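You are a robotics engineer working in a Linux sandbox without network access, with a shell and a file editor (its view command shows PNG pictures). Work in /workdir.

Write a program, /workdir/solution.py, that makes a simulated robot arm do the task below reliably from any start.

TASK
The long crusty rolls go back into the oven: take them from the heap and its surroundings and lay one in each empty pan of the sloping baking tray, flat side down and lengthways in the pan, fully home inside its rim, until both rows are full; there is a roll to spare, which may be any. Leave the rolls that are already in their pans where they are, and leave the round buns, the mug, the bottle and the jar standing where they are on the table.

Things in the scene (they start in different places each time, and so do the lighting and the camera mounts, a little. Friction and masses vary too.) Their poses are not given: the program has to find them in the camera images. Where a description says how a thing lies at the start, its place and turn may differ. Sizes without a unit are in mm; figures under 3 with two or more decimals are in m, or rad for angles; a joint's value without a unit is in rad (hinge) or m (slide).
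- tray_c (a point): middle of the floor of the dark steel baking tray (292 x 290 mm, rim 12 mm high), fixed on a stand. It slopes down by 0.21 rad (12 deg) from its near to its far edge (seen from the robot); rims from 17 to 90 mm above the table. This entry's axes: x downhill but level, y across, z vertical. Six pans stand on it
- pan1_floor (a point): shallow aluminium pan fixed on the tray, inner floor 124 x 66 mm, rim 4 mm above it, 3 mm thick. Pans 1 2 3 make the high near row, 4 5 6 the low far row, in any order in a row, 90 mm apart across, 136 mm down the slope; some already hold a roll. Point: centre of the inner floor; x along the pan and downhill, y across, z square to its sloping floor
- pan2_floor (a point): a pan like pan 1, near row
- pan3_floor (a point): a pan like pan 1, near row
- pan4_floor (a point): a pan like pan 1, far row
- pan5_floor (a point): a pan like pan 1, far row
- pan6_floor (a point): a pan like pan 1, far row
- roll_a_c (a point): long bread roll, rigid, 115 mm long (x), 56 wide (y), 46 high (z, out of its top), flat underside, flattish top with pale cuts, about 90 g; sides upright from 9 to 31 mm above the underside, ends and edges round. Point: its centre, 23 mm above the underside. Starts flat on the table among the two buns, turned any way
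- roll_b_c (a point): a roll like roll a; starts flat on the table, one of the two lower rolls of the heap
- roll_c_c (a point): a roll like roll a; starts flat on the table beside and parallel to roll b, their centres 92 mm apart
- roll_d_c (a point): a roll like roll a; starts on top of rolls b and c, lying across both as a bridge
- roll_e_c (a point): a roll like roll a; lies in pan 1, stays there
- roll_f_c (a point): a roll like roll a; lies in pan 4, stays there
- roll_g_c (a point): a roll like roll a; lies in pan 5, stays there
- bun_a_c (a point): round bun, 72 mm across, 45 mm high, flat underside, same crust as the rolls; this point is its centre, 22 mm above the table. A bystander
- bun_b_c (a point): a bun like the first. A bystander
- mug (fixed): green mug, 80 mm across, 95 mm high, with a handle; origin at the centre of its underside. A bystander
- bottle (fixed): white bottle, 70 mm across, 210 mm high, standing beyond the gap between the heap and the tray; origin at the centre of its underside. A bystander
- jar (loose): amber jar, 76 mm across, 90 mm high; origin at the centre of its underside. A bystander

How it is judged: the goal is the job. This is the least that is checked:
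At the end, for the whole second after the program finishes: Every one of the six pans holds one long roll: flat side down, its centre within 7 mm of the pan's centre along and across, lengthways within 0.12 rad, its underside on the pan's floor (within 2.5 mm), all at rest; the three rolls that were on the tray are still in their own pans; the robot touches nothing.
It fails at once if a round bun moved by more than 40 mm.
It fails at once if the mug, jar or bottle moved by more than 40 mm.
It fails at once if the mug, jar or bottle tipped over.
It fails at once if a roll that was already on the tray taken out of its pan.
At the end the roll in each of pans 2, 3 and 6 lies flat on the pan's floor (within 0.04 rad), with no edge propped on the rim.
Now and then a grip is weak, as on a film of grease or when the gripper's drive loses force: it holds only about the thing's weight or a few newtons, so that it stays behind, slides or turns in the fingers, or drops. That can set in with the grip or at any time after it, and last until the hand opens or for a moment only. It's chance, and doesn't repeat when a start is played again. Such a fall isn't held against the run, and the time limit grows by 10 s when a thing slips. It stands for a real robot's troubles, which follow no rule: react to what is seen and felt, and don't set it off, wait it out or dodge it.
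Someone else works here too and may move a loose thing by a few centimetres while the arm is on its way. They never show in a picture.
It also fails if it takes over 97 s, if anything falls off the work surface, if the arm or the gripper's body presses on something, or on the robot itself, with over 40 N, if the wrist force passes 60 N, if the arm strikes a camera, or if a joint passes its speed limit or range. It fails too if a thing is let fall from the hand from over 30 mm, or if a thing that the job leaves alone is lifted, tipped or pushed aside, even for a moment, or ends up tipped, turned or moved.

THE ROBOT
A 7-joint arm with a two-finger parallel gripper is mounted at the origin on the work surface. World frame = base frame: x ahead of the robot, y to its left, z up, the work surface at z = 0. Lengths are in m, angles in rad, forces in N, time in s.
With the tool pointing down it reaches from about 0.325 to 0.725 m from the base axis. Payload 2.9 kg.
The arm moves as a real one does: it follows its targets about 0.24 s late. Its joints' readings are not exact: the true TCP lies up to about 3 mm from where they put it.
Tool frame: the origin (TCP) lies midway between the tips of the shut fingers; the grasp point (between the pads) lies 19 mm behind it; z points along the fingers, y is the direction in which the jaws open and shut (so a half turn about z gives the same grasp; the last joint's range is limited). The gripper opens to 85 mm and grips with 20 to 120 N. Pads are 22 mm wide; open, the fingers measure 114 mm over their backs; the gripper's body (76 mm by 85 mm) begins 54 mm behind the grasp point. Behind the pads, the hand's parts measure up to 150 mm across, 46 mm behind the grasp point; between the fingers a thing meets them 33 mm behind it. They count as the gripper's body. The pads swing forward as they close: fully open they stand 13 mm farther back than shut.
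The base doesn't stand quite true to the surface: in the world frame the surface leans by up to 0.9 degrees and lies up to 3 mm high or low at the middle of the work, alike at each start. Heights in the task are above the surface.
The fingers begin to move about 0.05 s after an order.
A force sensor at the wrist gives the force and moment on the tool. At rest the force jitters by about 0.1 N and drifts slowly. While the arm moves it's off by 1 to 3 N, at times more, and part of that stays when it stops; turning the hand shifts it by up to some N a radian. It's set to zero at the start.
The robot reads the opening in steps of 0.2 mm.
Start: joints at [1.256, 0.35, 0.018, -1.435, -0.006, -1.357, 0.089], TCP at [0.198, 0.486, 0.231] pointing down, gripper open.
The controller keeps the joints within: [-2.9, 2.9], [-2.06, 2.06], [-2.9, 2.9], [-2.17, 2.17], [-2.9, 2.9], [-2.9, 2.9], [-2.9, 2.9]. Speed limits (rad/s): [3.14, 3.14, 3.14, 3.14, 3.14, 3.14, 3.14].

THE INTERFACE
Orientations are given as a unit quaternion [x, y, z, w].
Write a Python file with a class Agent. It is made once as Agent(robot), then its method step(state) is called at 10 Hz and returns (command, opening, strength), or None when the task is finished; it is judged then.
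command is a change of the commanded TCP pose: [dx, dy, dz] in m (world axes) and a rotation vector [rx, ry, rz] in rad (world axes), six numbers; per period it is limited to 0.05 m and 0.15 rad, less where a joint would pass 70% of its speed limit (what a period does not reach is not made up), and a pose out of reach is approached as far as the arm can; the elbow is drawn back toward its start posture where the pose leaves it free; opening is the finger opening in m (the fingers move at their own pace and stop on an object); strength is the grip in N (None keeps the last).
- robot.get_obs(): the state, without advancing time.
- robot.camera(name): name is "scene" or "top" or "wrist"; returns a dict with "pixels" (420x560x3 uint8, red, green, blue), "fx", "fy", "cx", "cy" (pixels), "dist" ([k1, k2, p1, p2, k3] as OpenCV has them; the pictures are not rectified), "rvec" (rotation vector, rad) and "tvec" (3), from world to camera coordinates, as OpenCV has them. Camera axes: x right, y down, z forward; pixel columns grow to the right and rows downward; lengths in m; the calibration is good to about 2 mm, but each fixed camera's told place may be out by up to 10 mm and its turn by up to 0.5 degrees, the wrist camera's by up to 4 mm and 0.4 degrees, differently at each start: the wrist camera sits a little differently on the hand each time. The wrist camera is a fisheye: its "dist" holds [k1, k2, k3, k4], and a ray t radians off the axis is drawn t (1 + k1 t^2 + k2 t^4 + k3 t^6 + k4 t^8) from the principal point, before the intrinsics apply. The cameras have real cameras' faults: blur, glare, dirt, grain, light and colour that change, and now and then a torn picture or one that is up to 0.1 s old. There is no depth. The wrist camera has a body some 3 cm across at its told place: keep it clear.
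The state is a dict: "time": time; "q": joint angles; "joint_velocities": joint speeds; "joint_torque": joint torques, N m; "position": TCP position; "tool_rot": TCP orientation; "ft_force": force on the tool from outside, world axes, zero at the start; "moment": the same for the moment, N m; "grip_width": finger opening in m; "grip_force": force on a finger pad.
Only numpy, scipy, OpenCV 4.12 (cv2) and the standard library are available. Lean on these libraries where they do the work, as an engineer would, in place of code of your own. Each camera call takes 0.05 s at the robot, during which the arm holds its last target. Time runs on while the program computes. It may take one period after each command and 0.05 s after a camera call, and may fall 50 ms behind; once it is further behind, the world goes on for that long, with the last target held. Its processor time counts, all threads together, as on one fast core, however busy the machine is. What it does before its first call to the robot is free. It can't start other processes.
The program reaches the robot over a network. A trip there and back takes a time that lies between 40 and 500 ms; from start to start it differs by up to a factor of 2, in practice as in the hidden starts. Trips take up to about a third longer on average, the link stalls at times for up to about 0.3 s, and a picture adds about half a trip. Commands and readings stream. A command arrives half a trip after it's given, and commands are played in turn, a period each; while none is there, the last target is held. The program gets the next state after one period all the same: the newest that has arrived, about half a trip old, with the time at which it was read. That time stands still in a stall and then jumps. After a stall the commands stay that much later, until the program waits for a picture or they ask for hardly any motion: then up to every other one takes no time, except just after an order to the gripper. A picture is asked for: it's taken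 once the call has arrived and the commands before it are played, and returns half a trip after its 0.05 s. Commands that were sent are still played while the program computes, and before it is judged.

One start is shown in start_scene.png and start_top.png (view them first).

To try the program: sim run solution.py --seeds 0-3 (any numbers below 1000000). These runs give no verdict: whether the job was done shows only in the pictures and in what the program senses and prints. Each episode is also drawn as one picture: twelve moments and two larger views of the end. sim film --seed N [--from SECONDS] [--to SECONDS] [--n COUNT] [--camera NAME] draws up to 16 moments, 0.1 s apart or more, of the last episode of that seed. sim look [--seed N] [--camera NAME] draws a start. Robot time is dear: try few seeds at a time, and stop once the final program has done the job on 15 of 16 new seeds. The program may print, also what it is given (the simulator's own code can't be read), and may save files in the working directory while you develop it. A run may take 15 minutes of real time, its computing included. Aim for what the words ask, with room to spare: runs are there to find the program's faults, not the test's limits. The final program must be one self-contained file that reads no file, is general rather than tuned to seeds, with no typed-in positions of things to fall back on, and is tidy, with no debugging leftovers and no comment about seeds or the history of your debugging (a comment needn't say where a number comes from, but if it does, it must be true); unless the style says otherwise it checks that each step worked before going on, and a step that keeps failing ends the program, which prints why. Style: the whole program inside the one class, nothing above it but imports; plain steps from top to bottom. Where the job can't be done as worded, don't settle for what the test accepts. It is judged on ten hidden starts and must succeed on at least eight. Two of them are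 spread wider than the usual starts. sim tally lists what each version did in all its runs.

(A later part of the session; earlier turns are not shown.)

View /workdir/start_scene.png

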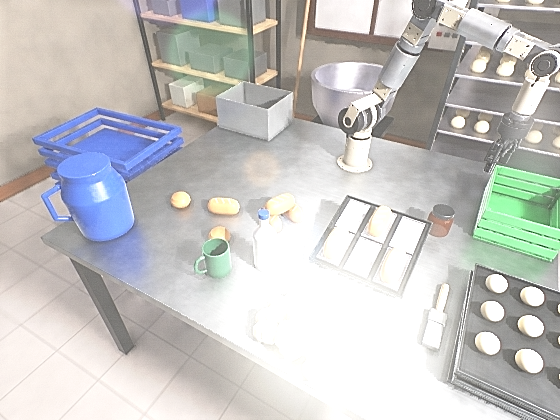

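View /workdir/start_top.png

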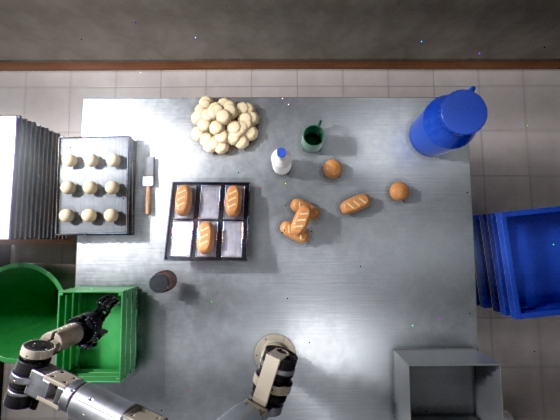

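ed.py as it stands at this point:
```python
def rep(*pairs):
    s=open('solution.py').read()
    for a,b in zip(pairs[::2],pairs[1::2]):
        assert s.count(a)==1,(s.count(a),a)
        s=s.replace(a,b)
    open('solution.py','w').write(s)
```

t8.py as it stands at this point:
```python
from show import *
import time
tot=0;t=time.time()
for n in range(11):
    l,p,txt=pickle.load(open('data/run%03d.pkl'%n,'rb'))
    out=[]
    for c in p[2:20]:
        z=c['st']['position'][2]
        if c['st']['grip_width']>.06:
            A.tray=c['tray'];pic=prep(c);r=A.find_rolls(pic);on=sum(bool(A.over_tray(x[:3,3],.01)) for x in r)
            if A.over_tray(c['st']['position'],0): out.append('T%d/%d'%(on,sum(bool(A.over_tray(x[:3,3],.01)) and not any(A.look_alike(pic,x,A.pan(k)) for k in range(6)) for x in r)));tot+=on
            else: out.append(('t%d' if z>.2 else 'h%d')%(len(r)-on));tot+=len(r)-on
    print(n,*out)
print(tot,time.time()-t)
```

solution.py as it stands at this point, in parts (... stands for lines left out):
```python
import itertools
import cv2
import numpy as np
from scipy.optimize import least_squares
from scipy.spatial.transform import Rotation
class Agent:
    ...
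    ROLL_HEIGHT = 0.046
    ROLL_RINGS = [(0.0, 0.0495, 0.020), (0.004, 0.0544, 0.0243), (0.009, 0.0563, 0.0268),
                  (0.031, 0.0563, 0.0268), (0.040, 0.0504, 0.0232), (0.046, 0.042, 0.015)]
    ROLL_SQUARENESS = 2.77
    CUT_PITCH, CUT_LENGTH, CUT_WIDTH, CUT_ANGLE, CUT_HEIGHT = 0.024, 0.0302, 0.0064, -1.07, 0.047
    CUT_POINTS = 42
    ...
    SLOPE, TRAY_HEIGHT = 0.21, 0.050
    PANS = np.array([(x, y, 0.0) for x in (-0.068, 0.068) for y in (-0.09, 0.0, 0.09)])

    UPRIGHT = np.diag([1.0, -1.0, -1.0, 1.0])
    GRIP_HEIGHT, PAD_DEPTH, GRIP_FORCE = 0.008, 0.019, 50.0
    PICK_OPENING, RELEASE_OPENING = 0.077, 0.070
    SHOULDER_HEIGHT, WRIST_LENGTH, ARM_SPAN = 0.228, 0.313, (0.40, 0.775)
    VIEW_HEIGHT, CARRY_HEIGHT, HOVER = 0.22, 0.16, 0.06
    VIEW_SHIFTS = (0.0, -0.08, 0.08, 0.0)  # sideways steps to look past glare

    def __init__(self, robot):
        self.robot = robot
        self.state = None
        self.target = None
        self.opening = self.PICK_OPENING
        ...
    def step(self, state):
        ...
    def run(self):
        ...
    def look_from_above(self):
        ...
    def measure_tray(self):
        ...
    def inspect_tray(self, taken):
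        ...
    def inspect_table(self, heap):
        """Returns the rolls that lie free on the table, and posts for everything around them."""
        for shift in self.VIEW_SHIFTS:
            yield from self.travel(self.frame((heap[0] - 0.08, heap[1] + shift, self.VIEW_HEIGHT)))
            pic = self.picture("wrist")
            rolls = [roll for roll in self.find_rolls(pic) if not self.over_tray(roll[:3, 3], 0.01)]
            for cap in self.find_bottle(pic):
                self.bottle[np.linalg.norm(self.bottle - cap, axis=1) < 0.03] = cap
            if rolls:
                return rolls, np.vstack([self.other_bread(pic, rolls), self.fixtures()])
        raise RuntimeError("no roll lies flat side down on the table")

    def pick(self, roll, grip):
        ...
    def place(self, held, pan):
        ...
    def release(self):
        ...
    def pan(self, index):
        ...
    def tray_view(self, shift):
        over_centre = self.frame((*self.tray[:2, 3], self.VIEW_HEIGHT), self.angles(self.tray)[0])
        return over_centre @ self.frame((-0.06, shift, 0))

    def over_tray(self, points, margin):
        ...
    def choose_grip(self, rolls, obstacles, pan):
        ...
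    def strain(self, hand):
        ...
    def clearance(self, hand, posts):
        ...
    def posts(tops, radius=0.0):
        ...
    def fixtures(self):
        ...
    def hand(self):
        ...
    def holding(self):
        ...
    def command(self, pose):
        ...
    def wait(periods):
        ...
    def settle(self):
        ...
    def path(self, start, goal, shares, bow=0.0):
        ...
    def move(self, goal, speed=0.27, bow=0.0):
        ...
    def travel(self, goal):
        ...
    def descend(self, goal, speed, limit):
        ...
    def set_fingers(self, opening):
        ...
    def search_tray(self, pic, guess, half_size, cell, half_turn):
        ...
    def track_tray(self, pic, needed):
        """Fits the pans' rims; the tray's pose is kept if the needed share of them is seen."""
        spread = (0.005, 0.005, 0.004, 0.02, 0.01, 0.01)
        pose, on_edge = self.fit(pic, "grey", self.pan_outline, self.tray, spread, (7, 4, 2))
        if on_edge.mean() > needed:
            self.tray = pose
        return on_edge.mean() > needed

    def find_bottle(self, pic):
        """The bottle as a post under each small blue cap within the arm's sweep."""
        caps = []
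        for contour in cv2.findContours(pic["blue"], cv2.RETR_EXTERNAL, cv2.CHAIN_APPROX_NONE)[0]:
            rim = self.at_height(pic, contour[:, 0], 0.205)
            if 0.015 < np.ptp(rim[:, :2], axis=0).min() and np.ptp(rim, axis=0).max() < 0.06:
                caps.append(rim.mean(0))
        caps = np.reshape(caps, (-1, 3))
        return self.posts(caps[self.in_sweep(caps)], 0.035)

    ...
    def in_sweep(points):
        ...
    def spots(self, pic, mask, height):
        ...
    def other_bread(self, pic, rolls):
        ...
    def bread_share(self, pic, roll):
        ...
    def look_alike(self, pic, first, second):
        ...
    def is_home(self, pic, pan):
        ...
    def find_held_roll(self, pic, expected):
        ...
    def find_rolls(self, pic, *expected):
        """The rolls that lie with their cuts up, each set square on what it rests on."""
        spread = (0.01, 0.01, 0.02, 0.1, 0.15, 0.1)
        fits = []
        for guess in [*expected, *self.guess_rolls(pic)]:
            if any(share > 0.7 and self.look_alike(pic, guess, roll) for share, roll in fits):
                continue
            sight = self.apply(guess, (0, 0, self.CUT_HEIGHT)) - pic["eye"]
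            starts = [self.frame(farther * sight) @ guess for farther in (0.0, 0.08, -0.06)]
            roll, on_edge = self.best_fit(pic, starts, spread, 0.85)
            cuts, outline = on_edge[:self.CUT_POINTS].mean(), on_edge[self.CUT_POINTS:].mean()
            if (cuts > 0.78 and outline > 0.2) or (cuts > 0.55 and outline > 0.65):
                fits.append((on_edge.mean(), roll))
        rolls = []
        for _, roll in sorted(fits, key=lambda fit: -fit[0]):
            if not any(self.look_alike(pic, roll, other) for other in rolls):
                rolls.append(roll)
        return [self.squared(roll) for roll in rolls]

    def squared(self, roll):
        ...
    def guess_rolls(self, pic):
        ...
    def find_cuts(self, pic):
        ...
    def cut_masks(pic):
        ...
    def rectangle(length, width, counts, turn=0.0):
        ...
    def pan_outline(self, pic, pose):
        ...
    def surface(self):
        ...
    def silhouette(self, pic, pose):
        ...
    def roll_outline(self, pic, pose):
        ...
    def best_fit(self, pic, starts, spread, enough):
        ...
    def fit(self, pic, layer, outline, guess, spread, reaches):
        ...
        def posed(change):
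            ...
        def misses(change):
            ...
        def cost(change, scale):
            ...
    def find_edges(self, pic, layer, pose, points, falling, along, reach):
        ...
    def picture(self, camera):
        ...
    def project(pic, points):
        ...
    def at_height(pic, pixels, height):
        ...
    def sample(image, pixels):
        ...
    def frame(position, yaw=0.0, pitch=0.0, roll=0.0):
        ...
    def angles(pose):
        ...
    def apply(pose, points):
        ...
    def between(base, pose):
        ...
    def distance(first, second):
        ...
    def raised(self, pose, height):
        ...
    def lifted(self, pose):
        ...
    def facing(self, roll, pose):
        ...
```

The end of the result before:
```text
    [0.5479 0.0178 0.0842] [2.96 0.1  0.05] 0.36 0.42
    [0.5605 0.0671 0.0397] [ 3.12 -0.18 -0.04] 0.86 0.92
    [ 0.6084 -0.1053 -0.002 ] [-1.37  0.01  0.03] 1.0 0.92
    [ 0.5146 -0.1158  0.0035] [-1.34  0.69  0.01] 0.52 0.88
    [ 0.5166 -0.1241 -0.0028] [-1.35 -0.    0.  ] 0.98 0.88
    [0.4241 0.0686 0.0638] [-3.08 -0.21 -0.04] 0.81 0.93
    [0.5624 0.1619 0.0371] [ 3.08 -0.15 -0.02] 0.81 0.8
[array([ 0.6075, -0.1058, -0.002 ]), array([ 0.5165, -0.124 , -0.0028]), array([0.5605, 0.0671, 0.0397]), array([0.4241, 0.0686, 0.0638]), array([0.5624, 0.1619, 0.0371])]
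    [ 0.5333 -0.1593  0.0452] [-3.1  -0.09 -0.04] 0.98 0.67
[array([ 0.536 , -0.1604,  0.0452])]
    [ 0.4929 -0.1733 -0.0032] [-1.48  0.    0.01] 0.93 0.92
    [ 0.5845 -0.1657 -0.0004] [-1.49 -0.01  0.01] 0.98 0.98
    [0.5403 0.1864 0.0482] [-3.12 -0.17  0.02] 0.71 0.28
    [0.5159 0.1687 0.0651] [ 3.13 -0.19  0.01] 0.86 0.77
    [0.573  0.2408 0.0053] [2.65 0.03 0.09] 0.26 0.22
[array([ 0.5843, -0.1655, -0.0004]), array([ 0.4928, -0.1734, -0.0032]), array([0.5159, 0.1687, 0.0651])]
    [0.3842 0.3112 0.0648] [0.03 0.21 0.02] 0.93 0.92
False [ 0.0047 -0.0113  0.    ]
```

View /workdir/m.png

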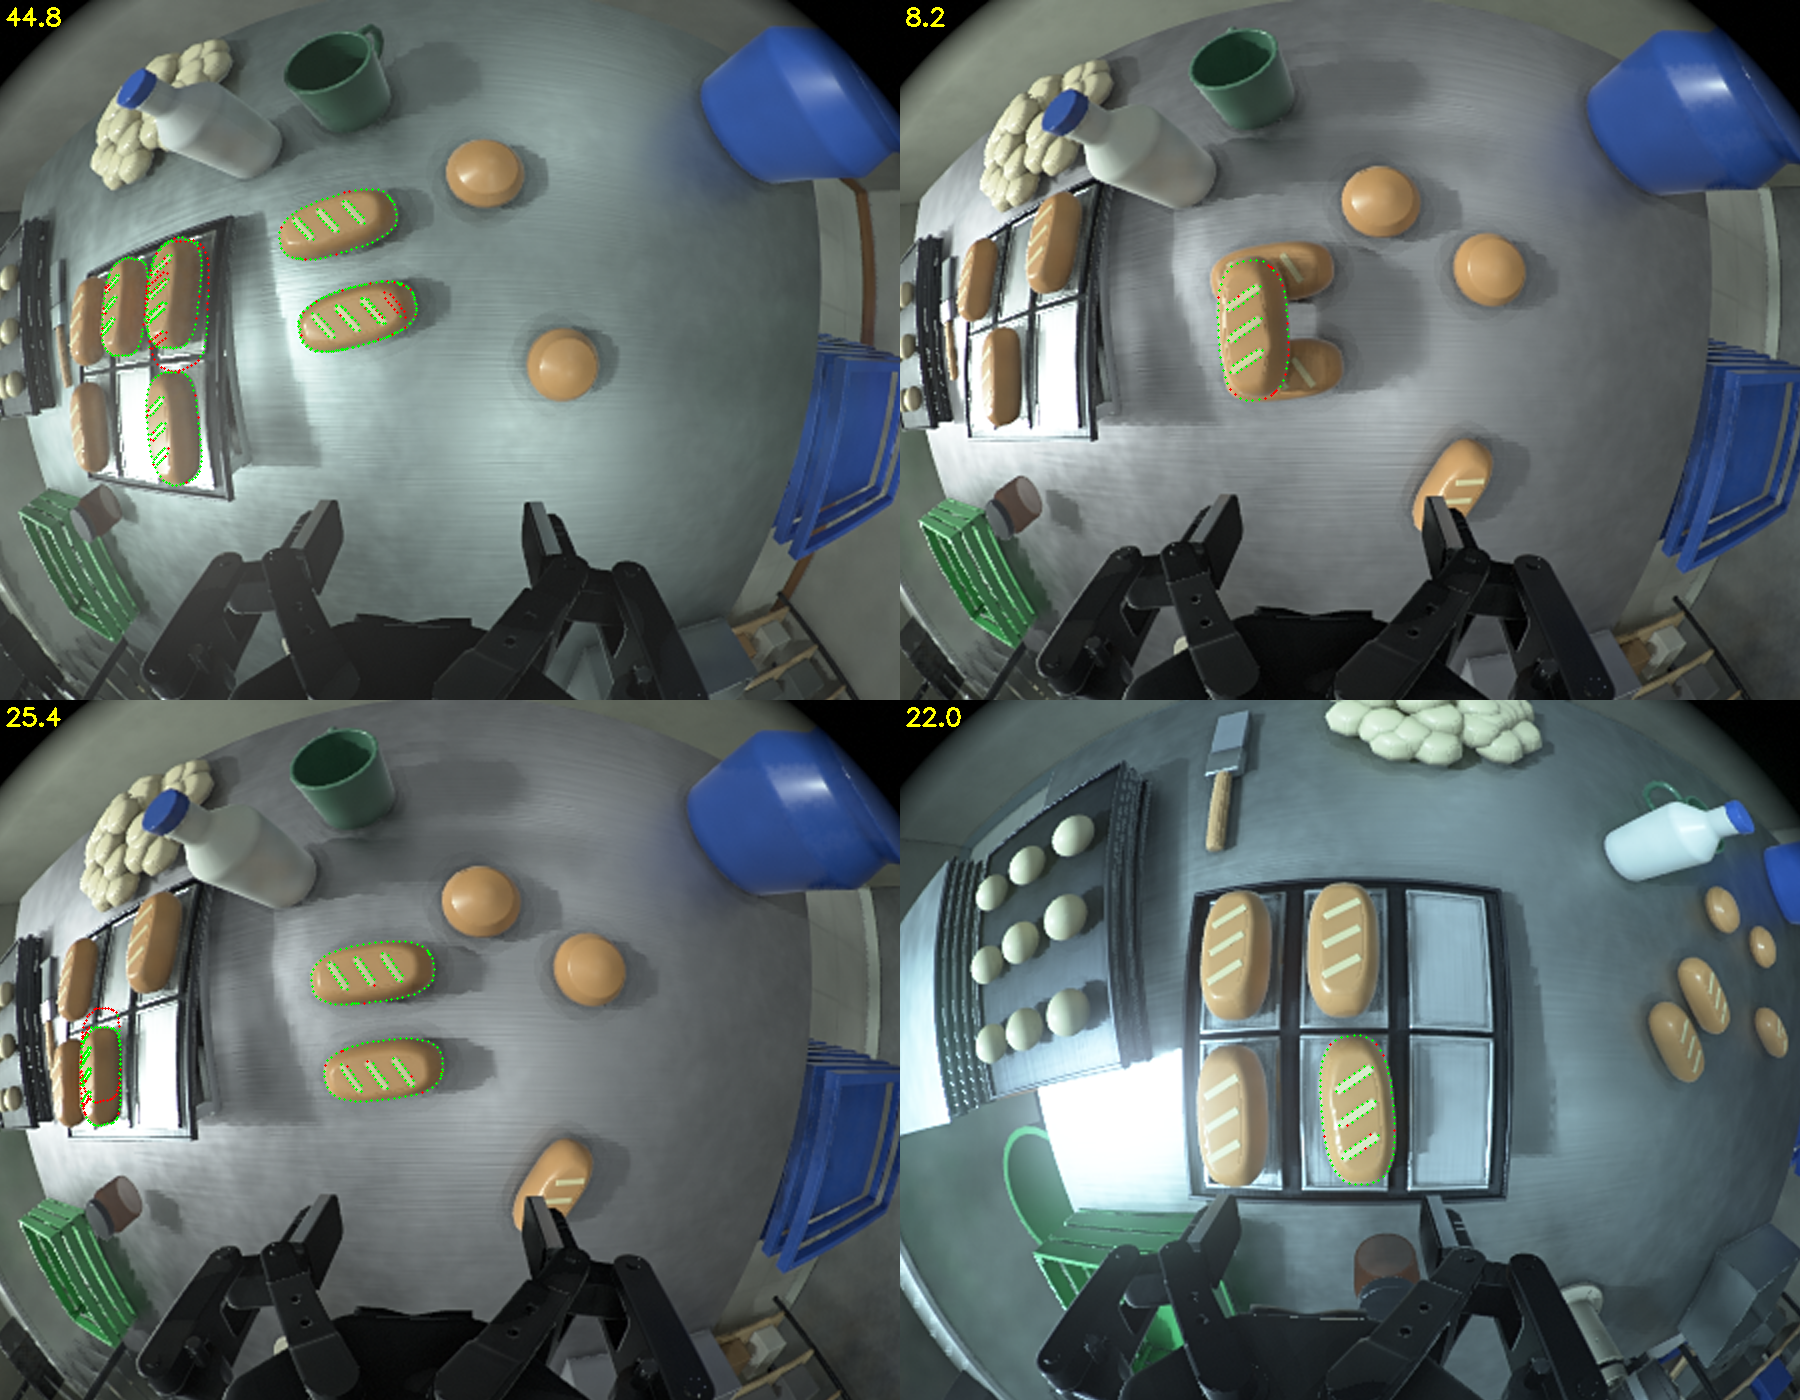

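```bash
cd /workdir; python3 - <<'E'
from ed import rep
rep('(cuts > 0.55 and outline > 0.65):','(cuts > 0.55 and outline > 0.65 and roll[2, 2] > 0.95):',
'if any(share > 0.7 and','if any(share > 0.8 and',
'VIEW_SHIFTS = (0.0, -0.08, 0.08, 0.0)  # sideways steps to look past glare','VIEW_SHIFTS = np.array([(0, 0), (0, -0.08), (-0.05, 0.08), (-0.05, -0.08)])  # to look past glare and fingers',
'self.frame((heap[0] - 0.08, heap[1] + shift, self.VIEW_HEIGHT))','self.frame((*(heap[:2] + shift - (0.08, 0)), self.VIEW_HEIGHT))',
'self.frame((-0.06, shift, 0))','self.frame((shift[0] - 0.06, shift[1], 0))')
E
python3 t8.py; awk 'length>120' solution.py; sed -n 1,345p solution.py
```

```text
0 T3/0 t2 h2 T4/0 t3 h3 T5/0 T5/0 T5/0 T5/0
1 T3/0 t2 h2 T4/0 t3 h2 T5/0 t2 h2 T6/0
2 T3/0 t2 h2 T4/0 t3 h3 T5/0 t2 h2 T6/0
3 T3/0 t2 h2 T3/0 t3 h3 T5/0 t2 h1 t2 h1
4 T3/0 t2 h2 T4/0 t3 h3 T5/0 t2 h2 T6/0
5 T3/0 t2 h1 T4/0 t3 h3 T5/0 t2 h2 T6/0
6 T3/0 t2 h2 T4/0 t3 h3 T5/0 t2 h1 T6/0
7 T3/0 t2 h2 T4/0 t3 h3 T5/0 t2 h2 T6/0
8 T3/0 t2 h2 T4/0 t3 h1 T5/0 t2 h2 T6/0
9 T3/0 t2 h2 h2 T2/0 t3 h3 T4/0 t2 h1 T5/0
10 T3/0 t1 h1 T4/0 t2 h3 T5/0 t2 h2 T6/0
341 47.84667921066284
        pixels, ahead, outside = (self.project(pic, self.apply(pose, points + 1e-3 * way)) for way in (0, along, falling))
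import itertools

import cv2
import numpy as np
from scipy.optimize import least_squares
from scipy.spatial.transform import Rotation


class Agent:
    """Fills the empty pans of the baking tray with long rolls.

    Poses are 4x4 matrices. A roll's frame sits in the middle of its underside, x along it and z up.
    The hand's frame is the tool frame turned upright: z toward the wrist, x toward the wrist camera.
    """

    # The roll as it shows in pictures: rings of (height, half length, half width), and its three cuts.
    ROLL_HEIGHT = 0.046
    ROLL_RINGS = [(0.0, 0.0495, 0.020), (0.004, 0.0544, 0.0243), (0.009, 0.0563, 0.0268),
                  (0.031, 0.0563, 0.0268), (0.040, 0.0504, 0.0232), (0.046, 0.042, 0.015)]
    ROLL_SQUARENESS = 2.77
    CUT_PITCH, CUT_LENGTH, CUT_WIDTH, CUT_ANGLE, CUT_HEIGHT = 0.024, 0.0302, 0.0064, -1.07, 0.047
    CUT_POINTS = 42

    # The tray's frame lies in the plane of the pans' floors.
    SLOPE, TRAY_HEIGHT = 0.21, 0.050
    PANS = np.array([(x, y, 0.0) for x in (-0.068, 0.068) for y in (-0.09, 0.0, 0.09)])

    UPRIGHT = np.diag([1.0, -1.0, -1.0, 1.0])
    GRIP_HEIGHT, PAD_DEPTH, GRIP_FORCE = 0.008, 0.019, 50.0
    PICK_OPENING, RELEASE_OPENING = 0.077, 0.070
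    SHOULDER_HEIGHT, WRIST_LENGTH, ARM_SPAN = 0.228, 0.313, (0.40, 0.775)
    VIEW_HEIGHT, CARRY_HEIGHT, HOVER = 0.22, 0.16, 0.06
    VIEW_SHIFTS = np.array([(0, 0), (0, -0.08), (-0.05, 0.08), (-0.05, -0.08)])  # to look past glare and fingers

    def __init__(self, robot):
        self.robot = robot
        self.state = None
        self.target = None
        self.opening = self.PICK_OPENING
        self.tray = None
        self.bottle = None
        self.clutter = None
        self.side_error = 0.0
        self.job = self.run()

    def step(self, state):
        self.state = state
        try:
            return next(self.job), self.opening, self.GRIP_FORCE
        except StopIteration:
            print("Done: every pan holds a roll.")
        except RuntimeError as error:
            print(f"Stopped: {error}.")
        return None

    # ------------------------------------------------------------------ the job

    def run(self):
        self.target = self.hand()
        heap = yield from self.look_from_above()
        taken = yield from self.measure_tray()
        empty, strays = yield from self.inspect_tray(taken)
        for _ in range(9):
            # Pick up a roll that lies askew on the tray, or else one from the table.
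            if strays:
                pan = min(empty, key=lambda k: self.distance(self.pan(k), strays[0]))
                roll, grip = self.choose_grip(strays[:1], self.bottle, pan)
            else:
                pan = max(empty, key=lambda k: np.linalg.norm(self.pan(k)[:3, 3] - heap))
                roll, grip = self.choose_grip(*(yield from self.inspect_table(heap)), pan)
            picked = yield from self.pick(roll, grip)

            # Lay it in the pan.
            if picked:
                yield from self.place(np.linalg.inv(grip), pan)

            # If the hand got as far as the tray, see which pans still lack a well-laid roll.
            self.opening = self.PICK_OPENING
            if self.over_tray(self.target[:3, 3], 0.1):
                empty, strays = yield from self.inspect_tray(taken)
            if not empty:
                return
        raise RuntimeError(f"{len(empty)} pan(s) still lack a well-laid roll after nine tries")

    def look_from_above(self):
        """Finds the tray and the tall bystanders roughly; returns the middle of the loose bread."""
        for _ in range(4):
            pic = self.picture("top")
            self.tray, match = self.search_tray(pic, self.frame((0.5, 0, self.TRAY_HEIGHT)), 0.6, 0.004, 0.6)
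            self.bottle = self.find_bottle(pic)
            mug, jug = self.spots(pic, pic["green"], 0.06), self.spots(pic, pic["blue"], 0.18)
            self.clutter = self.posts(np.vstack([mug, jug]) + (0, 0, 0.035), 0.005)
            bread = self.spots(pic, pic["bread"], 0.04)
            bread = bread[~self.over_tray(bread, 0.03) & (np.hypot(bread[:, 0], bread[:, 1]) < 0.73)]
            if match > 0.3 and len(self.bottle) and len(bread) > 50:
                return np.median(bread, axis=0)
            yield from self.wait(2)
        raise RuntimeError("the top camera does not show the tray, the bottle and the loose rolls")

    def measure_tray(self):
        """Measures the tray with the wrist camera; returns the three pans that already hold a roll."""
        bread = np.zeros(6)
        for shift in self.VIEW_SHIFTS:
            yield from self.travel(self.tray_view(shift))
            pic = self.picture("wrist")
            earlier = self.tray
            self.tray, _ = self.search_tray(pic, earlier, 0.28, 0.003, 0.12)
            # Glare can put a match a whole pan off, so two views in a row must agree.
            if not self.track_tray(pic, 0.55) or self.distance(earlier, self.tray) > 0.045:
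                continue
            bread = np.maximum(bread, [self.bread_share(pic, self.pan(k)) for k in range(6)])
            taken = [k for k in range(6) if bread[k] > 0.4]
            if len(taken) == 3:
                return taken
        raise RuntimeError("the wrist camera does not show six pans with three rolls in them")

    def inspect_tray(self, taken):
        """Returns the pans without a well-laid roll, and the rolls lying askew on the tray."""
        full = list(taken)
        for shift in self.VIEW_SHIFTS:
            yield from self.travel(self.tray_view(shift))
            pic = self.picture("wrist")
            if not self.track_tray(pic, 0.45):
                continue
            full += [k for k in range(6) if k not in full and self.is_home(pic, k)]
            empty = [k for k in range(6) if k not in full]
            strays = [roll for roll in self.find_rolls(pic) if self.over_tray(roll[:3, 3], 0.01)
                      and not any(self.look_alike(pic, roll, self.pan(k)) for k in full)]
            if strays or all(self.bread_share(pic, self.pan(k)) < 0.2 for k in empty):
                return empty, strays
        raise RuntimeError("the tray cannot be made out, or a roll that is not flat side down blocks a pan")

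    def inspect_table(self, heap):
        """Returns the rolls that lie free on the table, and posts for everything around them."""
        for shift in self.VIEW_SHIFTS:
            yield from self.travel(self.frame((*(heap[:2] + shift - (0.08, 0)), self.VIEW_HEIGHT)))
            pic = self.picture("wrist")
            rolls = [roll for roll in self.find_rolls(pic) if not self.over_tray(roll[:3, 3], 0.01)]
            for cap in self.find_bottle(pic):
                self.bottle[np.linalg.norm(self.bottle - cap, axis=1) < 0.03] = cap
            if rolls:
                return rolls, np.vstack([self.other_bread(pic, rolls), self.fixtures()])
        raise RuntimeError("no roll lies flat side down on the table")

    def pick(self, roll, grip):
        """Grips and lifts the roll, with the hand at grip in its frame; returns whether it was caught."""
        # Look again from just above it, and follow it if it has been moved.
        height = self.HOVER
        for _ in range(4):
            planned = roll @ grip
            yield from self.travel(self.raised(planned, height))
            rolls = self.find_rolls(self.picture("wrist"), roll)
            seen = min(rolls, key=lambda other: self.distance(other, roll), default=None)
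            if seen is None or self.distance(seen, roll) > 0.06:
                height = 2 * self.HOVER
                continue
            roll = self.facing(seen, roll)
            grasp = roll @ grip
            if self.distance(grasp, planned) < 0.010 and abs(self.angles(self.between(planned, grasp))[0]) < 0.1:
                break
        else:
            print("The roll is no longer where it was seen.")
            return False

        # Go down around it, close the fingers and lift.
        yield from self.move(self.raised(grasp, self.HOVER - 0.015))
        if (yield from self.descend(grasp, 0.05, 8.0)):
            print("The fingers met something on the way down.")
            yield from self.move(self.raised(grasp, self.HOVER))
            return False
        yield from self.set_fingers(0.0)
        if not 0.050 < self.state["grip_width"] < 0.062:
            print("The fingers did not close on the roll's sides.")
            yield from self.release()
            return False
        yield from self.move(self.raised(grasp, 0.03), 0.15)
        return True

    def place(self, held, pan):
        """Lays the held roll in the pan, seeing roll and pan in the same pictures on the way down."""
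        for command in self.travel(self.lifted(self.pan(pan) @ np.linalg.inv(held))):
            yield command
            if not self.holding():
                break
        for _ in range(5):
            pic = self.picture("wrist")
            if not self.holding():
                print("The roll slipped out of the hand.")
                yield from self.settle()
                return
            self.track_tray(pic, 0.2)
            seen = self.find_held_roll(pic, held)
            held = held if seen is None else seen
            offset = self.between(self.pan(pan), self.hand() @ held)
            if seen is not None and np.abs(offset[:2, 3]).max() < 0.004 and offset[2, 3] < 0.025:
                self.side_error = held[1, 3]
                break
            yield from self.move(self.raised(self.pan(pan), 0.014) @ np.linalg.inv(held), 0.2)
            yield from self.settle()

        # Feel for the pan's floor, and let go there.
        for height, speed in ((0.005, 0.02), (-0.008, 0.006)):
            if (yield from self.descend(self.raised(self.pan(pan), height) @ np.linalg.inv(held), speed, 3.0)):
                break
        yield from self.release()

    def release(self):
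        yield from self.set_fingers(max(self.RELEASE_OPENING, min(self.state["grip_width"] + 0.012, 0.085)))
        yield from self.move(self.raised(self.target, self.HOVER), 0.15)

    # ------------------------------------------------------------------ planning

    def pan(self, index):
        return self.tray @ self.frame(self.PANS[index])

    def tray_view(self, shift):
        over_centre = self.frame((*self.tray[:2, 3], self.VIEW_HEIGHT), self.angles(self.tray)[0])
        return over_centre @ self.frame((shift[0] - 0.06, shift[1], 0))

    def over_tray(self, points, margin):
        local = self.apply(np.linalg.inv(self.tray), points)
        return np.abs(local[..., :2]).max(-1) < 0.146 + margin

    def choose_grip(self, rolls, obstacles, pan):
        """Returns a roll and the hand's pose in its frame: an uppermost roll, with most room and reach to spare."""
        options = []
        for index, half_turn, lean in itertools.product(range(len(rolls)), (0.0, np.pi), (0.0, -0.1, -0.2, 0.15)):
            roll = rolls[index] @ self.frame((0, 0, 0), half_turn)
            grasp_point = self.frame((0, -self.side_error, self.GRIP_HEIGHT + self.PAD_DEPTH), 0, lean)
            grip = self.raised(grasp_point, -self.PAD_DEPTH)
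            grasp, laid = roll @ grip, self.pan(pan) @ grip
            twist = abs(self.angles(grasp)[0] - np.arctan2(grasp[1, 3], grasp[0, 3]))
            if twist > 2.4 or self.strain(grasp) > 0.025:
                continue
            others = [self.apply(other, self.surface()) for k, other in enumerate(rolls) if k != index]
            roll_gap = self.clearance(grasp, self.posts(np.reshape(others, (-1, 3))))
            room = 3 * min(roll_gap, 0.006) + 1.5 * min(self.clearance(grasp, obstacles), 0.025)
            strain = sum(self.strain(pose) + self.strain(self.lifted(pose)) for pose in (grasp, laid))
            score = room + 3 * max(roll[2, 3], 0.015) - 0.5 * strain - 0.002 * twist - 0.01 * abs(lean)
            options.append((score, roll, grip))
        if not options:
            raise RuntimeError("no roll is within reach")
        return max(options, key=lambda option: option[0])[1:]

    def strain(self, hand):
        """How far the wrist would be outside the range in which the elbow moves freely."""
        span = np.linalg.norm(self.apply(hand, (0, 0, self.WRIST_LENGTH)) - (0, 0, self.SHOULDER_HEIGHT))
        return max(self.ARM_SPAN[0] - span, span - self.ARM_SPAN[1], 0.0)

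    def clearance(self, hand, posts):
        """Least gap between the hand with what it holds, taken as balls, and upright posts (x, y, top, radius)."""
        fingers = [(-0.005, 0.046, 0.018, 0.008), (0.005, 0.046, 0.018, 0.008),
                   (0, 0.05, 0.042, 0.011), (0, 0.055, 0.07, 0.02)]
        body = [(0, 0, z, 0.05) for z in (0.12, 0.17, 0.22)]
        camera = [(0.083, -0.013, 0.143, 0.025)]
        load = [(x, 0, 0.015, 0.03) for x in (-0.03, 0.03) if self.opening == 0]
        balls = np.array([(x, side * y, z, r) for x, y, z, r in fingers for side in (-1, 1)] + body + camera + load)
        centres = self.apply(hand, balls[:, :3])[:, None]
        beside = np.linalg.norm(centres[..., :2] - posts[:, :2], axis=2) - posts[:, 3]
        over = centres[..., 2] - posts[:, 2]
        return np.min(np.hypot(np.maximum(beside, 0), np.maximum(over, 0)) - balls[:, 3:], initial=1.0)

    @staticmethod
    def posts(tops, radius=0.0):
        return np.c_[tops, np.full(len(tops), radius)]

    def fixtures(self):
        """Posts for the bottle, the mug, the blue jug, the tray's rim and a roll in each pan."""
        rim = self.rectangle(0.292, 0.292, (20, 20))[0] + (0, 0, 0.01)
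        rolls = (self.PANS[:, None] + self.surface()[::5]).reshape(-1, 3)
        return np.vstack([self.bottle, self.clutter, self.posts(self.apply(self.tray, np.vstack([rim, rolls])))])

    # ------------------------------------------------------------------ motion

    def hand(self):
        pose = np.eye(4)
        pose[:3, :3] = Rotation.from_quat(self.state["tool_rot"]).as_matrix()
        pose[:3, 3] = self.state["position"]
        return pose @ self.UPRIGHT

    def holding(self):
        return self.state["grip_width"] > 0.015

    def command(self, pose):
        turn = Rotation.from_matrix(pose[:3, :3] @ self.target[:3, :3].T).as_rotvec()
        change = np.r_[pose[:3, 3] - self.target[:3, 3], turn]
        self.target = pose
        return change

    @staticmethod
    def wait(periods):
        for _ in range(periods):
            yield np.zeros(6)

    def settle(self):
        """Waits until the hand is at its target; if it comes to rest elsewhere, reckons on from there."""
        yield from self.wait(3)
        anchor, since = self.hand(), self.state["time"]
        for _ in range(20):
            if self.distance(self.hand(), self.target) < 0.002:
                return
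            if self.distance(self.hand(), anchor) > 0.0003:
                anchor, since = self.hand(), self.state["time"]
            elif self.state["time"] > since + 0.45:
                break
            yield from self.wait(1)
        self.target = self.hand()

    def path(self, start, goal, shares, bow=0.0):
        """Poses along the way from start to goal, bowed toward the robot's base by bow."""
        first, last = (np.r_[pose[:3, 3], self.angles(pose)] for pose in (start, goal))
        for share in shares:
            way = first + share * (last - first)
            way[:2] *= 1 - bow * np.sin(np.pi * share) / np.hypot(*way[:2])
            yield self.frame(way[:3], *way[3:])

    def move(self, goal, speed=0.27, bow=0.0):
        if np.allclose(goal, self.target, atol=1e-3):
            return
        turn = np.linalg.norm(self.angles(goal) - self.angles(self.target))
        length = self.distance(goal, self.target) + bow
        periods = int(10 * max(length / speed, turn / 0.9, 0.8 * np.sqrt(length))) + 2
        shares = (1 - np.cos(np.linspace(0, np.pi, periods + 1)[1:])) / 2
        for pose in self.path(self.target, goal, shares, bow):
            yield self.command(pose)

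    def travel(self, goal):
        """Goes up, across and down to the goal, keeping away from the bottle, and comes to rest."""
        if np.linalg.norm(self.target[:2, 3] - goal[:2, 3]) > 0.05:
            start, end = self.lifted(self.target), self.lifted(goal)
            wanted = min(0.035, self.clearance(start, self.bottle), self.clearance(end, self.bottle)) - 0.002
            for bow in (0.0, 0.03, 0.06, 0.09, 0.12, 0.15):
                way = self.path(start, end, np.linspace(0, 1, 21), bow)
                if all(self.clearance(pose, self.bottle) > wanted for pose in way):
                    break
            yield from self.move(start)
            yield from self.move(end, bow=bow)
        yield from self.move(goal)
        yield from self.settle()

    def descend(self, goal, speed, limit):
        """Moves to the goal unless the hand is pushed back by over limit; returns whether it was."""
        start, resting = self.target, np.array(self.state["ft_force"])
        periods = int(10 * self.distance(start, goal) / speed) + 1
        for pose in self.path(start, goal, np.minimum(np.arange(1, periods + 4) / periods, 1)):
```

```bash
cd /workdir; python3 - <<'E'
from ed import rep
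rep('''        taken = yield from self.measure_tray()
        empty, strays = yield from self.inspect_tray(taken)
''','''        self.taken = yield from self.measure_tray()
        empty, strays = yield from self.inspect_tray()
''',
'''                empty, strays = yield from self.inspect_tray(taken)''','''                empty, strays = yield from self.inspect_tray()''',
'def inspect_tray(self, taken):','def inspect_tray(self):','full = list(taken)','full = list(self.taken)',
'''        self.bottle = None
''','''        self.taken = []
        self.bottle = np.zeros((0, 4))
''',
'''            self.tray, match = self.search_tray(pic, self.frame((0.5, 0, self.TRAY_HEIGHT)), 0.6, 0.004, 0.6)
            self.bottle = self.find_bottle(pic)
''','''            workspace = self.frame((0.5, 0, self.TRAY_HEIGHT))
            self.tray, match = self.search_tray(pic, workspace, half_size=0.6, cell=0.004, half_turn=0.6)
            self.track_bottle(pic)
''',
'self.search_tray(pic, earlier, 0.28, 0.003, 0.12)','self.search_tray(pic, earlier, half_size=0.28, cell=0.003, half_turn=0.12)',
'if match > 0.3 and len(self.bottle) and','if match > 0.3 and',
'the tray, the bottle and the loose rolls','the tray and the loose rolls',
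'''            earlier = self.tray
''','''            self.track_bottle(pic)
            earlier = self.tray
''',
'''            for cap in self.find_bottle(pic):
                self.bottle[np.linalg.norm(self.bottle - cap, axis=1) < 0.03] = cap
            if rolls:
''','''            self.track_bottle(pic)
            if rolls and len(self.bottle):
''',
'"no roll lies flat side down on the table"','"the bottle, or a roll lying flat side down on the table, cannot be found"',
'''    def find_bottle(self, pic):
        """The bottle as a post under each small blue cap within the arm's sweep."""''','''    def track_bottle(self, pic):
        """Keeps the bottle as a post under each small blue cap; later pictures correct its place."""''',
'''        return self.posts(caps[self.in_sweep(caps)], 0.035)
''','''        posts = self.posts(caps[self.in_sweep(caps)], 0.035)
        if not len(self.bottle):
            self.bottle = posts
        for post in posts:
            self.bottle[np.linalg.norm(self.bottle - post, axis=1) < 0.05] = post
''',
'"""The rolls that lie with their cuts up, each set square on what it rests on."""','"""The rolls that lie with their cuts up, except those that were in their pans from the start."""',
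'''            if not any(self.look_alike(pic, roll, other) for other in rolls):''','''            if not any(self.look_alike(pic, roll, other) for other in [*rolls, *map(self.pan, self.taken)]):''',
'''        pixels, ahead, outside = (self.project(pic, self.apply(pose, points + 1e-3 * way)) for way in (0, along, falling))
''','''        pixels, ahead, outside = (self.project(pic, self.apply(pose, points + 1e-3 * way))
                                  for way in (0, along, falling))
''',
'''        heap = yield from self.look_from_above()
''','''
        # Find the tray, the loose rolls and the bystanders, and see which pans are empty.
        heap = yield from self.look_from_above()
''',
'''        empty, strays = yield from self.inspect_tray()
        for _ in range(9):''','''        empty, strays = yield from self.inspect_tray()

        for _ in range(9):''')
E
awk 'length>120' solution.py; sim run solution.py --seeds 200-207
```

```text
seed 200: ran (60.83 s, 4.05 s of it while the program computed)
  peaks (forces smoothed over 0.04 s; joint_speed as a share of its limit): {'wrist_N': 11.52, 'joint_speed': 0.56}
  printed:
    Done: every pan holds a roll.
seed 201: ran (61.53 s, 2.18 s of it while the program computed)
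  peaks (forces smoothed over 0.04 s; joint_speed as a share of its limit): {'wrist_N': 17.61, 'joint_speed': 0.52}
  printed:
    Done: every pan holds a roll.
seed 202: ran (70.98 s, 3.46 s of it while the program computed)
  peaks (forces smoothed over 0.04 s; joint_speed as a share of its limit): {'wrist_N': 15.84, 'joint_speed': 0.44}
  printed:
    The roll slipped out of the hand.
    Done: every pan holds a roll.
seed 203: ran (65.37 s, 3.97 s of it while the program computed)
  peaks (forces smoothed over 0.04 s; joint_speed as a share of its limit): {'wrist_N': 15.07, 'joint_speed': 0.53}; upsets: ['roll_a was moved 23 mm at 29.0 s']
  printed:
    Done: every pan holds a roll.
seed 204: ran (61.35 s, 2.12 s of it while the program computed)
  peaks (forces smoothed over 0.04 s; joint_speed as a share of its limit): {'wrist_N': 16.36, 'joint_speed': 0.43}
  printed:
    Done: every pan holds a roll.
seed 205: ran (64.18 s, 1.97 s of it while the program computed)
  peaks (forces smoothed over 0.04 s; joint_speed as a share of its limit): {'wrist_N': 16.41, 'joint_speed': 0.58}; upsets: ['roll_a was moved 21 mm at 26.7 s']
  printed:
    Done: every pan holds a roll.
seed 206: ran (60.03 s, 3.98 s of it while the program computed)
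  peaks (forces smoothed over 0.04 s; joint_speed as a share of its limit): {'wrist_N': 16.44, 'joint_speed': 0.43}; upsets: ['roll_a was moved 22 mm at 28.6 s']
  printed:
    Done: every pan holds a roll.
seed 207: ran (64.97 s, 3.79 s of it while the program computed)
  peaks (forces smoothed over 0.04 s; joint_speed as a share of its limit): {'wrist_N': 20.99, 'joint_speed': 0.61}; upsets: ['roll_a was moved 16 mm at 8.0 s']
  printed:
    Done: every pan holds a roll.
seed 200 drawn, picture: /workdir/pics/film_25_200.png
seed 201 drawn, picture: /workdir/pics/film_25_201.png
seed 202 drawn, picture: /workdir/pics/film_25_202.png
seed 203 drawn, picture: /workdir/pics/film_25_203.png
seed 204 drawn, picture: /workdir/pics/film_25_204.png
seed 205 drawn, picture: /workdir/pics/film_25_205.png
seed 206 drawn, picture: /workdir/pics/film_25_206.png
seed 207 drawn, picture: /workdir/pics/film_25_207.png
8 run
```

```bash
cd /workdir; sim run solution.py --seeds 208-215; sim tally; python3 -c "
import cv2,glob,numpy as np
I=[]
for s in range(200,216):
    im=cv2.imread(glob.glob(f'pics/film_*_{s}.png')[0]); c=cv2.resize(im[790:940,225:375],None,fx=3,fy=3,interpolation=cv2.INTER_CUBIC); cv2.putText(c,str(s),(5,25),0,.8,(0,0,255),2); I.append(c)
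cv2.imwrite('m.png',np.vstack([np.hstack(I[i:i+4]) for i in range(0,16,4)]))"
```

View /workdir/m.png

```text
seed 208: ran (62.23 s, 2.75 s of it while the program computed)
  peaks (forces smoothed over 0.04 s; joint_speed as a share of its limit): {'wrist_N': 12.96, 'joint_speed': 0.51}
  printed:
    Done: every pan holds a roll.
seed 209: ran (62.34 s, 2.58 s of it while the program computed)
  peaks (forces smoothed over 0.04 s; joint_speed as a share of its limit): {'wrist_N': 18.48, 'joint_speed': 0.49}
  printed:
    Done: every pan holds a roll.
seed 210: ran (60.8 s, 2.58 s of it while the program computed)
  peaks (forces smoothed over 0.04 s; joint_speed as a share of its limit): {'wrist_N': 17.33, 'joint_speed': 0.36}; upsets: ['roll_a was moved 23 mm at 9.8 s']
  printed:
    Done: every pan holds a roll.
seed 211: ran (61.31 s, 2.63 s of it while the program computed)
  peaks (forces smoothed over 0.04 s; joint_speed as a share of its limit): {'wrist_N': 9.89, 'joint_speed': 0.55}; upsets: ['roll_a was moved 22 mm at 26.3 s']
  printed:
    Done: every pan holds a roll.
seed 212: ran (62.66 s, 1.91 s of it while the program computed)
  peaks (forces smoothed over 0.04 s; joint_speed as a share of its limit): {'wrist_N': 18.09, 'joint_speed': 0.56}
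  printed:
    Done: every pan holds a roll.
seed 213: ran (60.08 s, 2.79 s of it while the program computed)
  peaks (forces smoothed over 0.04 s; joint_speed as a share of its limit): {'wrist_N': 18.0, 'joint_speed': 0.43}
  printed:
    Done: every pan holds a roll.
seed 214: ran (68.93 s, 6.38 s of it while the program computed)
  peaks (forces smoothed over 0.04 s; joint_speed as a share of its limit): {'wrist_N': 16.81, 'joint_speed': 0.49}; upsets: ['roll_a was moved 24 mm at 29.3 s']
  printed:
    Done: every pan holds a roll.
seed 215: ran (56.9 s, 1.74 s of it while the program computed)
  peaks (forces smoothed over 0.04 s; joint_speed as a share of its limit): {'wrist_N': 17.82, 'joint_speed': 0.46}; upsets: ['roll_a was moved 25 mm at 10.0 s']
  printed:
    Done: every pan holds a roll.
seed 208 drawn, picture: /workdir/pics/film_33_208.png
seed 209 drawn, picture: /workdir/pics/film_33_209.png
seed 210 drawn, picture: /workdir/pics/film_33_210.png
seed 211 drawn, picture: /workdir/pics/film_33_211.png
seed 212 drawn, picture: /workdir/pics/film_33_212.png
seed 213 drawn, picture: /workdir/pics/film_33_213.png
seed 214 drawn, picture: /workdir/pics/film_33_214.png
seed 215 drawn, picture: /workdir/pics/film_33_215.png
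8 run
version 1, probe.py: 1 runs, on seeds 0; peak wrist force 1 N, highest fall 0 mm, largest shift of a thing to be left alone 0 mm
version 2, survey.py: 3 runs, on seeds 1-2,5; peak wrist force 2 N, highest fall 0 mm, largest shift of a thing to be left alone 0 mm
version 3, dev.py: 1 runs, on seeds 0; peak wrist force 13 N, highest fall 0 mm, largest shift of a thing to be left alone 0 mm
version 4, dev.py: 2 runs, on seeds 1-2; peak wrist force 21 N, highest fall 0 mm, largest shift of a thing to be left alone 0 mm
version 5, dev.py: 5 runs, on seeds 103,106,109,116,127; peak wrist force 23 N, highest fall 0 mm, largest shift of a thing to be left alone 0 mm
version 6, dev.py: 4 runs, on seeds 3,108,110,120; peak wrist force 19 N, highest fall 0 mm, largest shift of a thing to be left alone 0 mm
version 7, inj.py: 1 runs, on seeds 7; peak wrist force 18 N, highest fall 6 mm, largest shift of a thing to be left alone 0 mm
version 8, solution.py as it stands: 16 runs, on seeds 200-215; peak wrist force 21 N, highest fall 16 mm, largest shift of a thing to be left alone 0 mm
```

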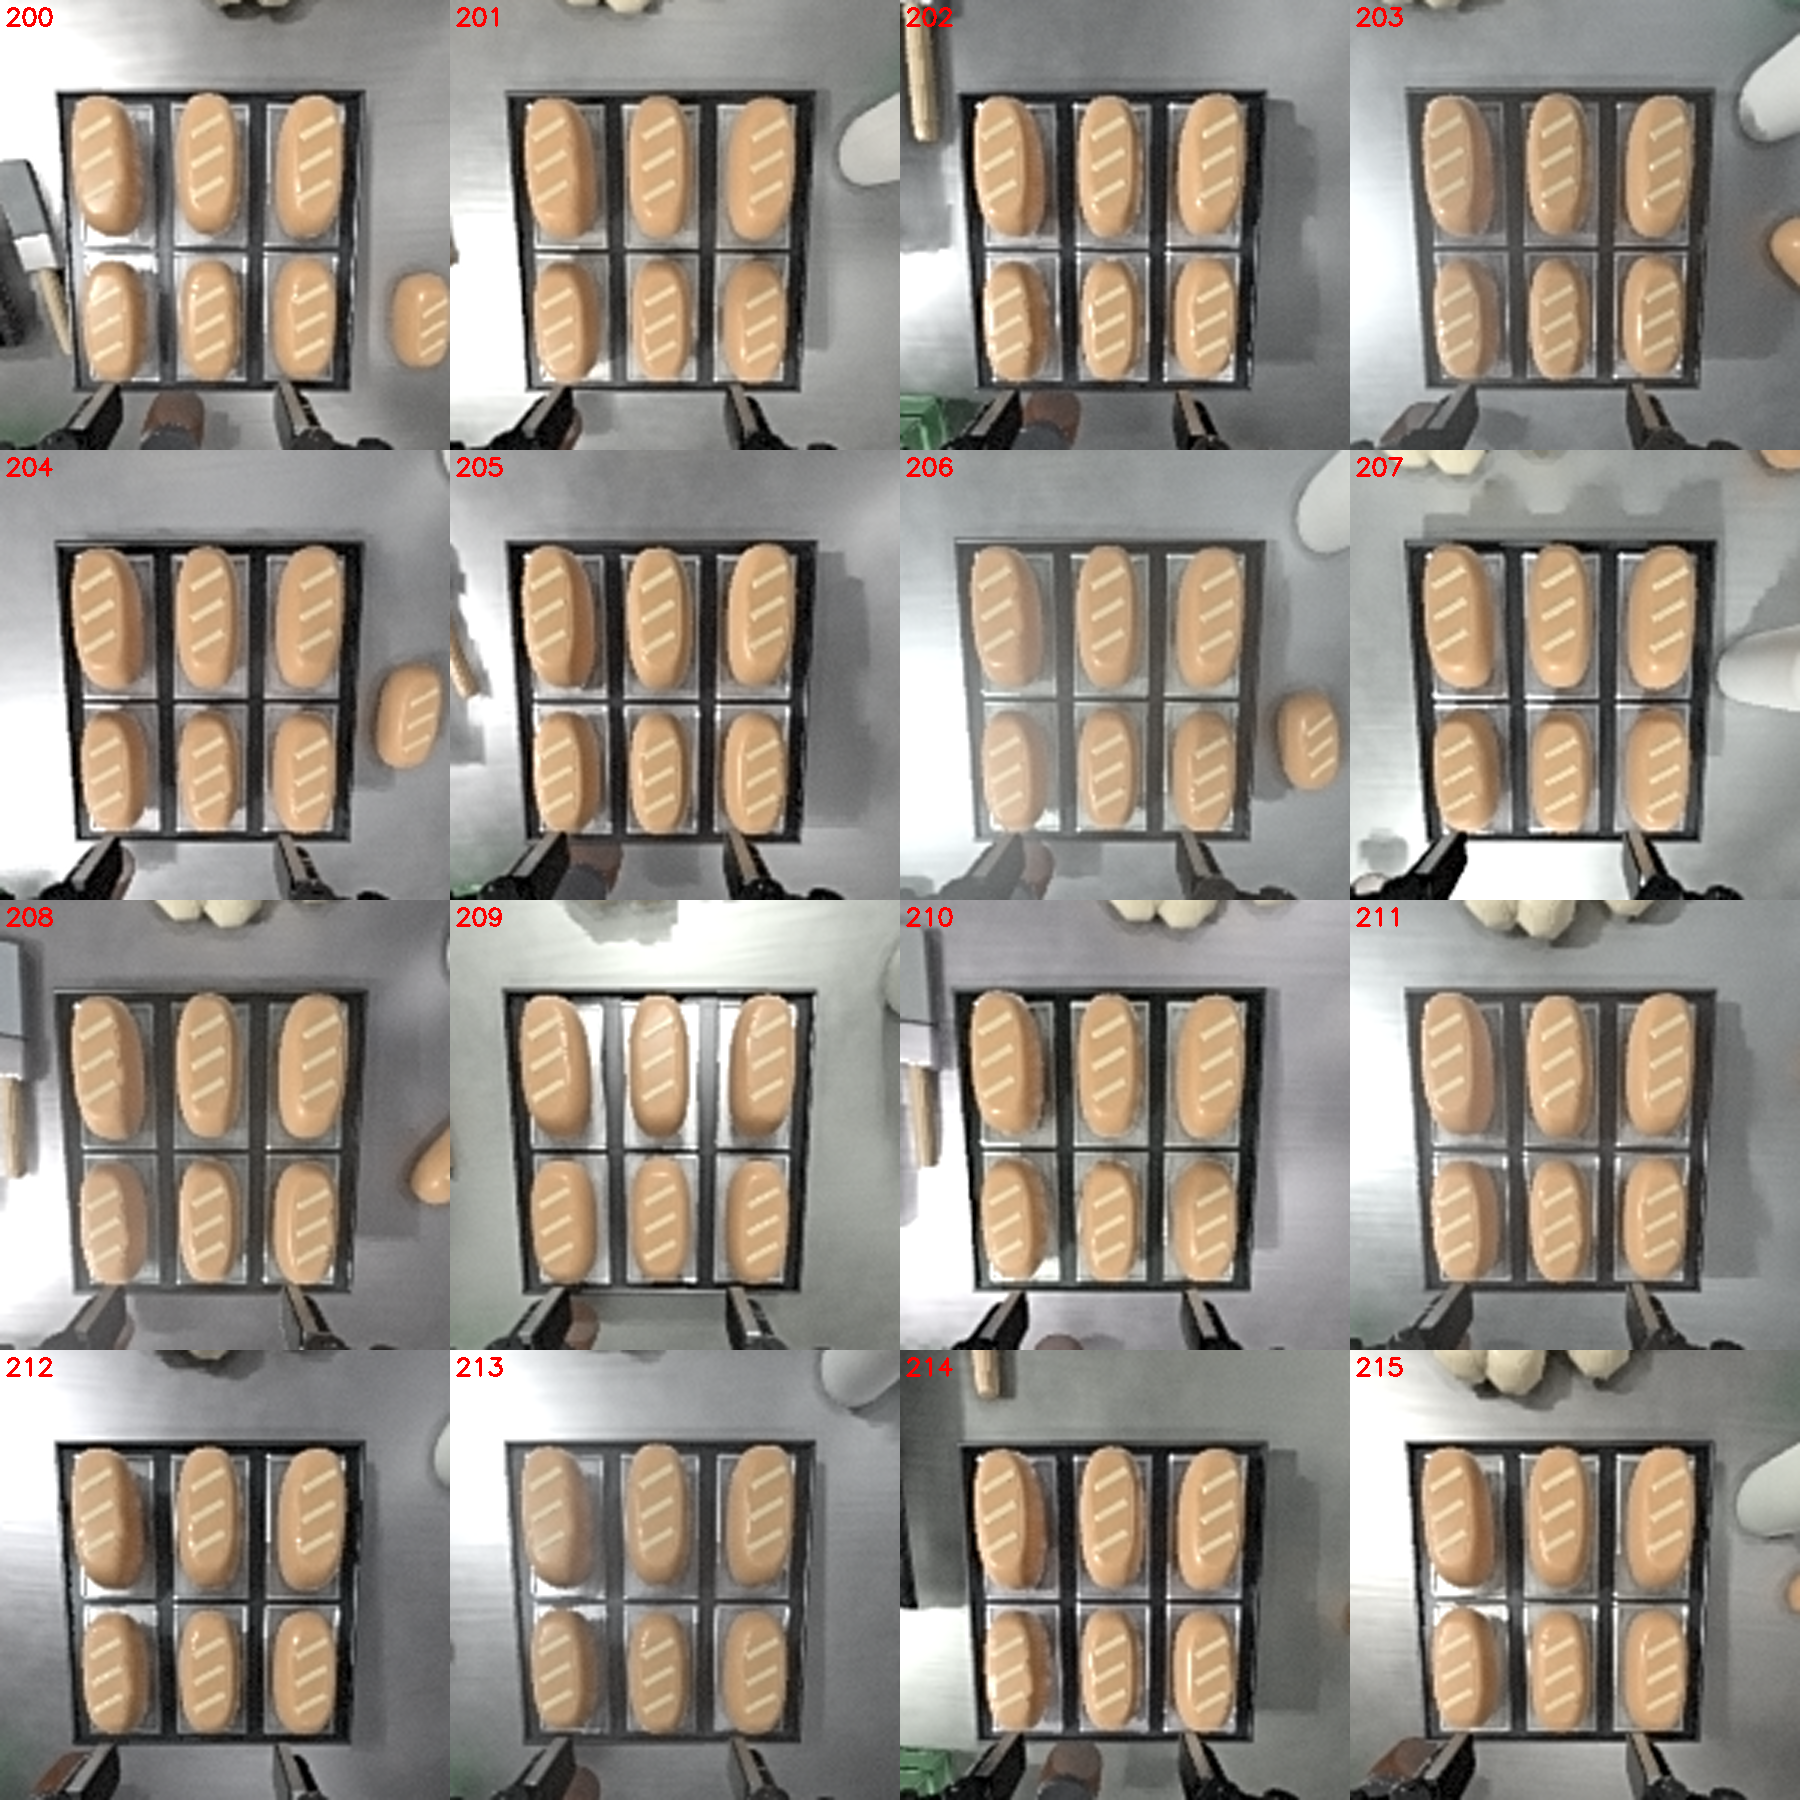

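View /workdir/pics/film_25_202.png

```bash
cd /workdir; mkdir -p dev; mv probe.py survey.py vis.py t?.py u.py ed.py mkdev.py dev.py inj.py show.py sol_a.py m*.png dev/; rm -rf __pycache__; ls; grep -nE "open\(|seed|dbg" solution.py; sim tally | tail -1
```

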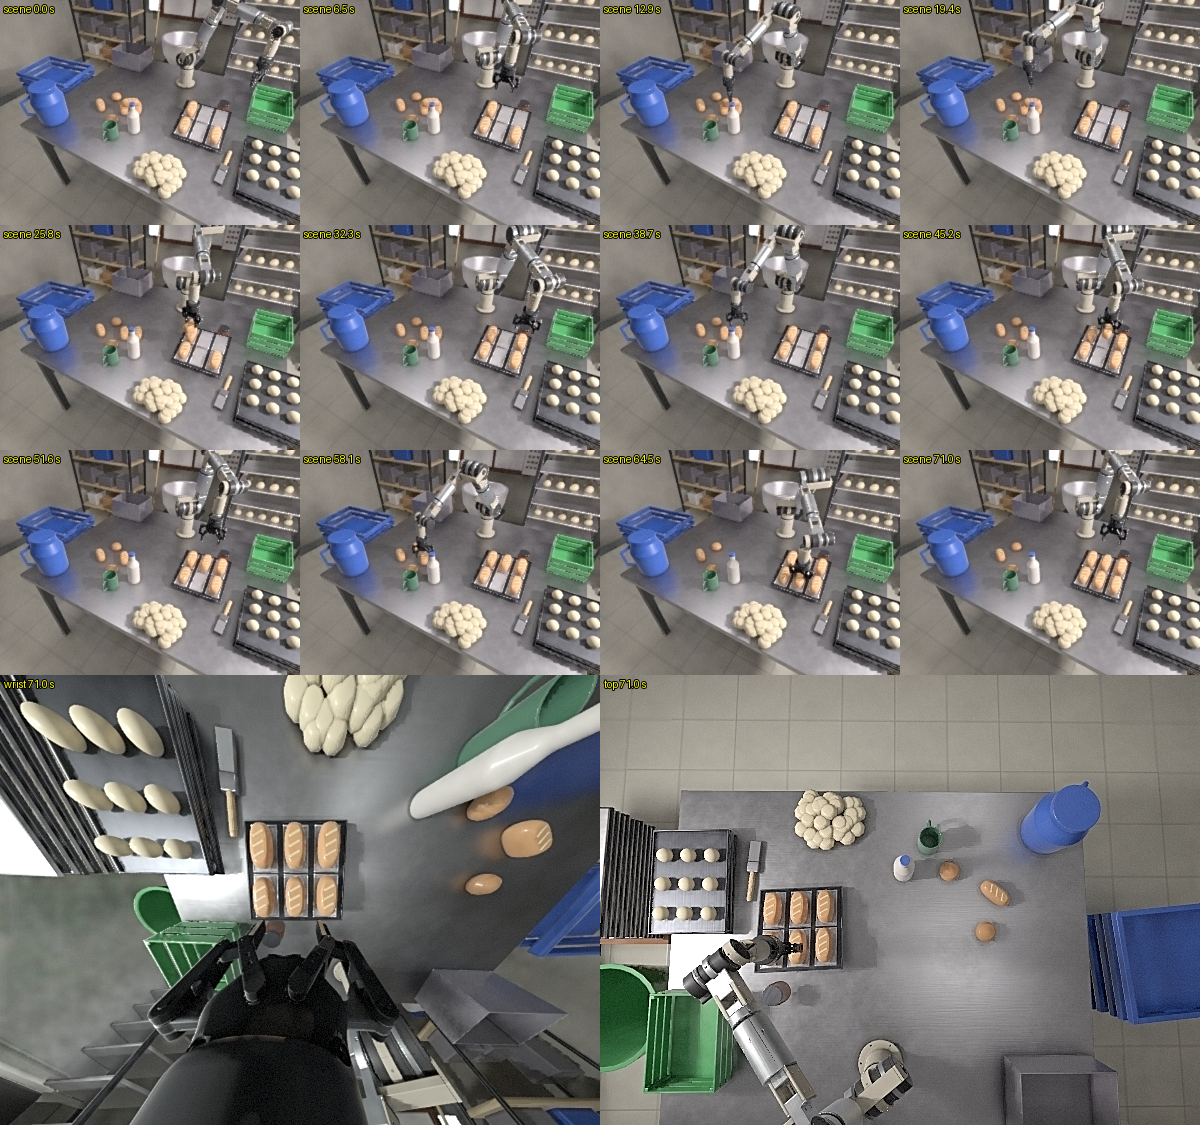

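```text
data
dev
pics
solution.py
start_scene.png
start_top.png
version 8, solution.py as it stands: 16 runs, on seeds 200-215; peak wrist force 21 N, highest fall 16 mm, largest shift of a thing to be left alone 0 mm
```

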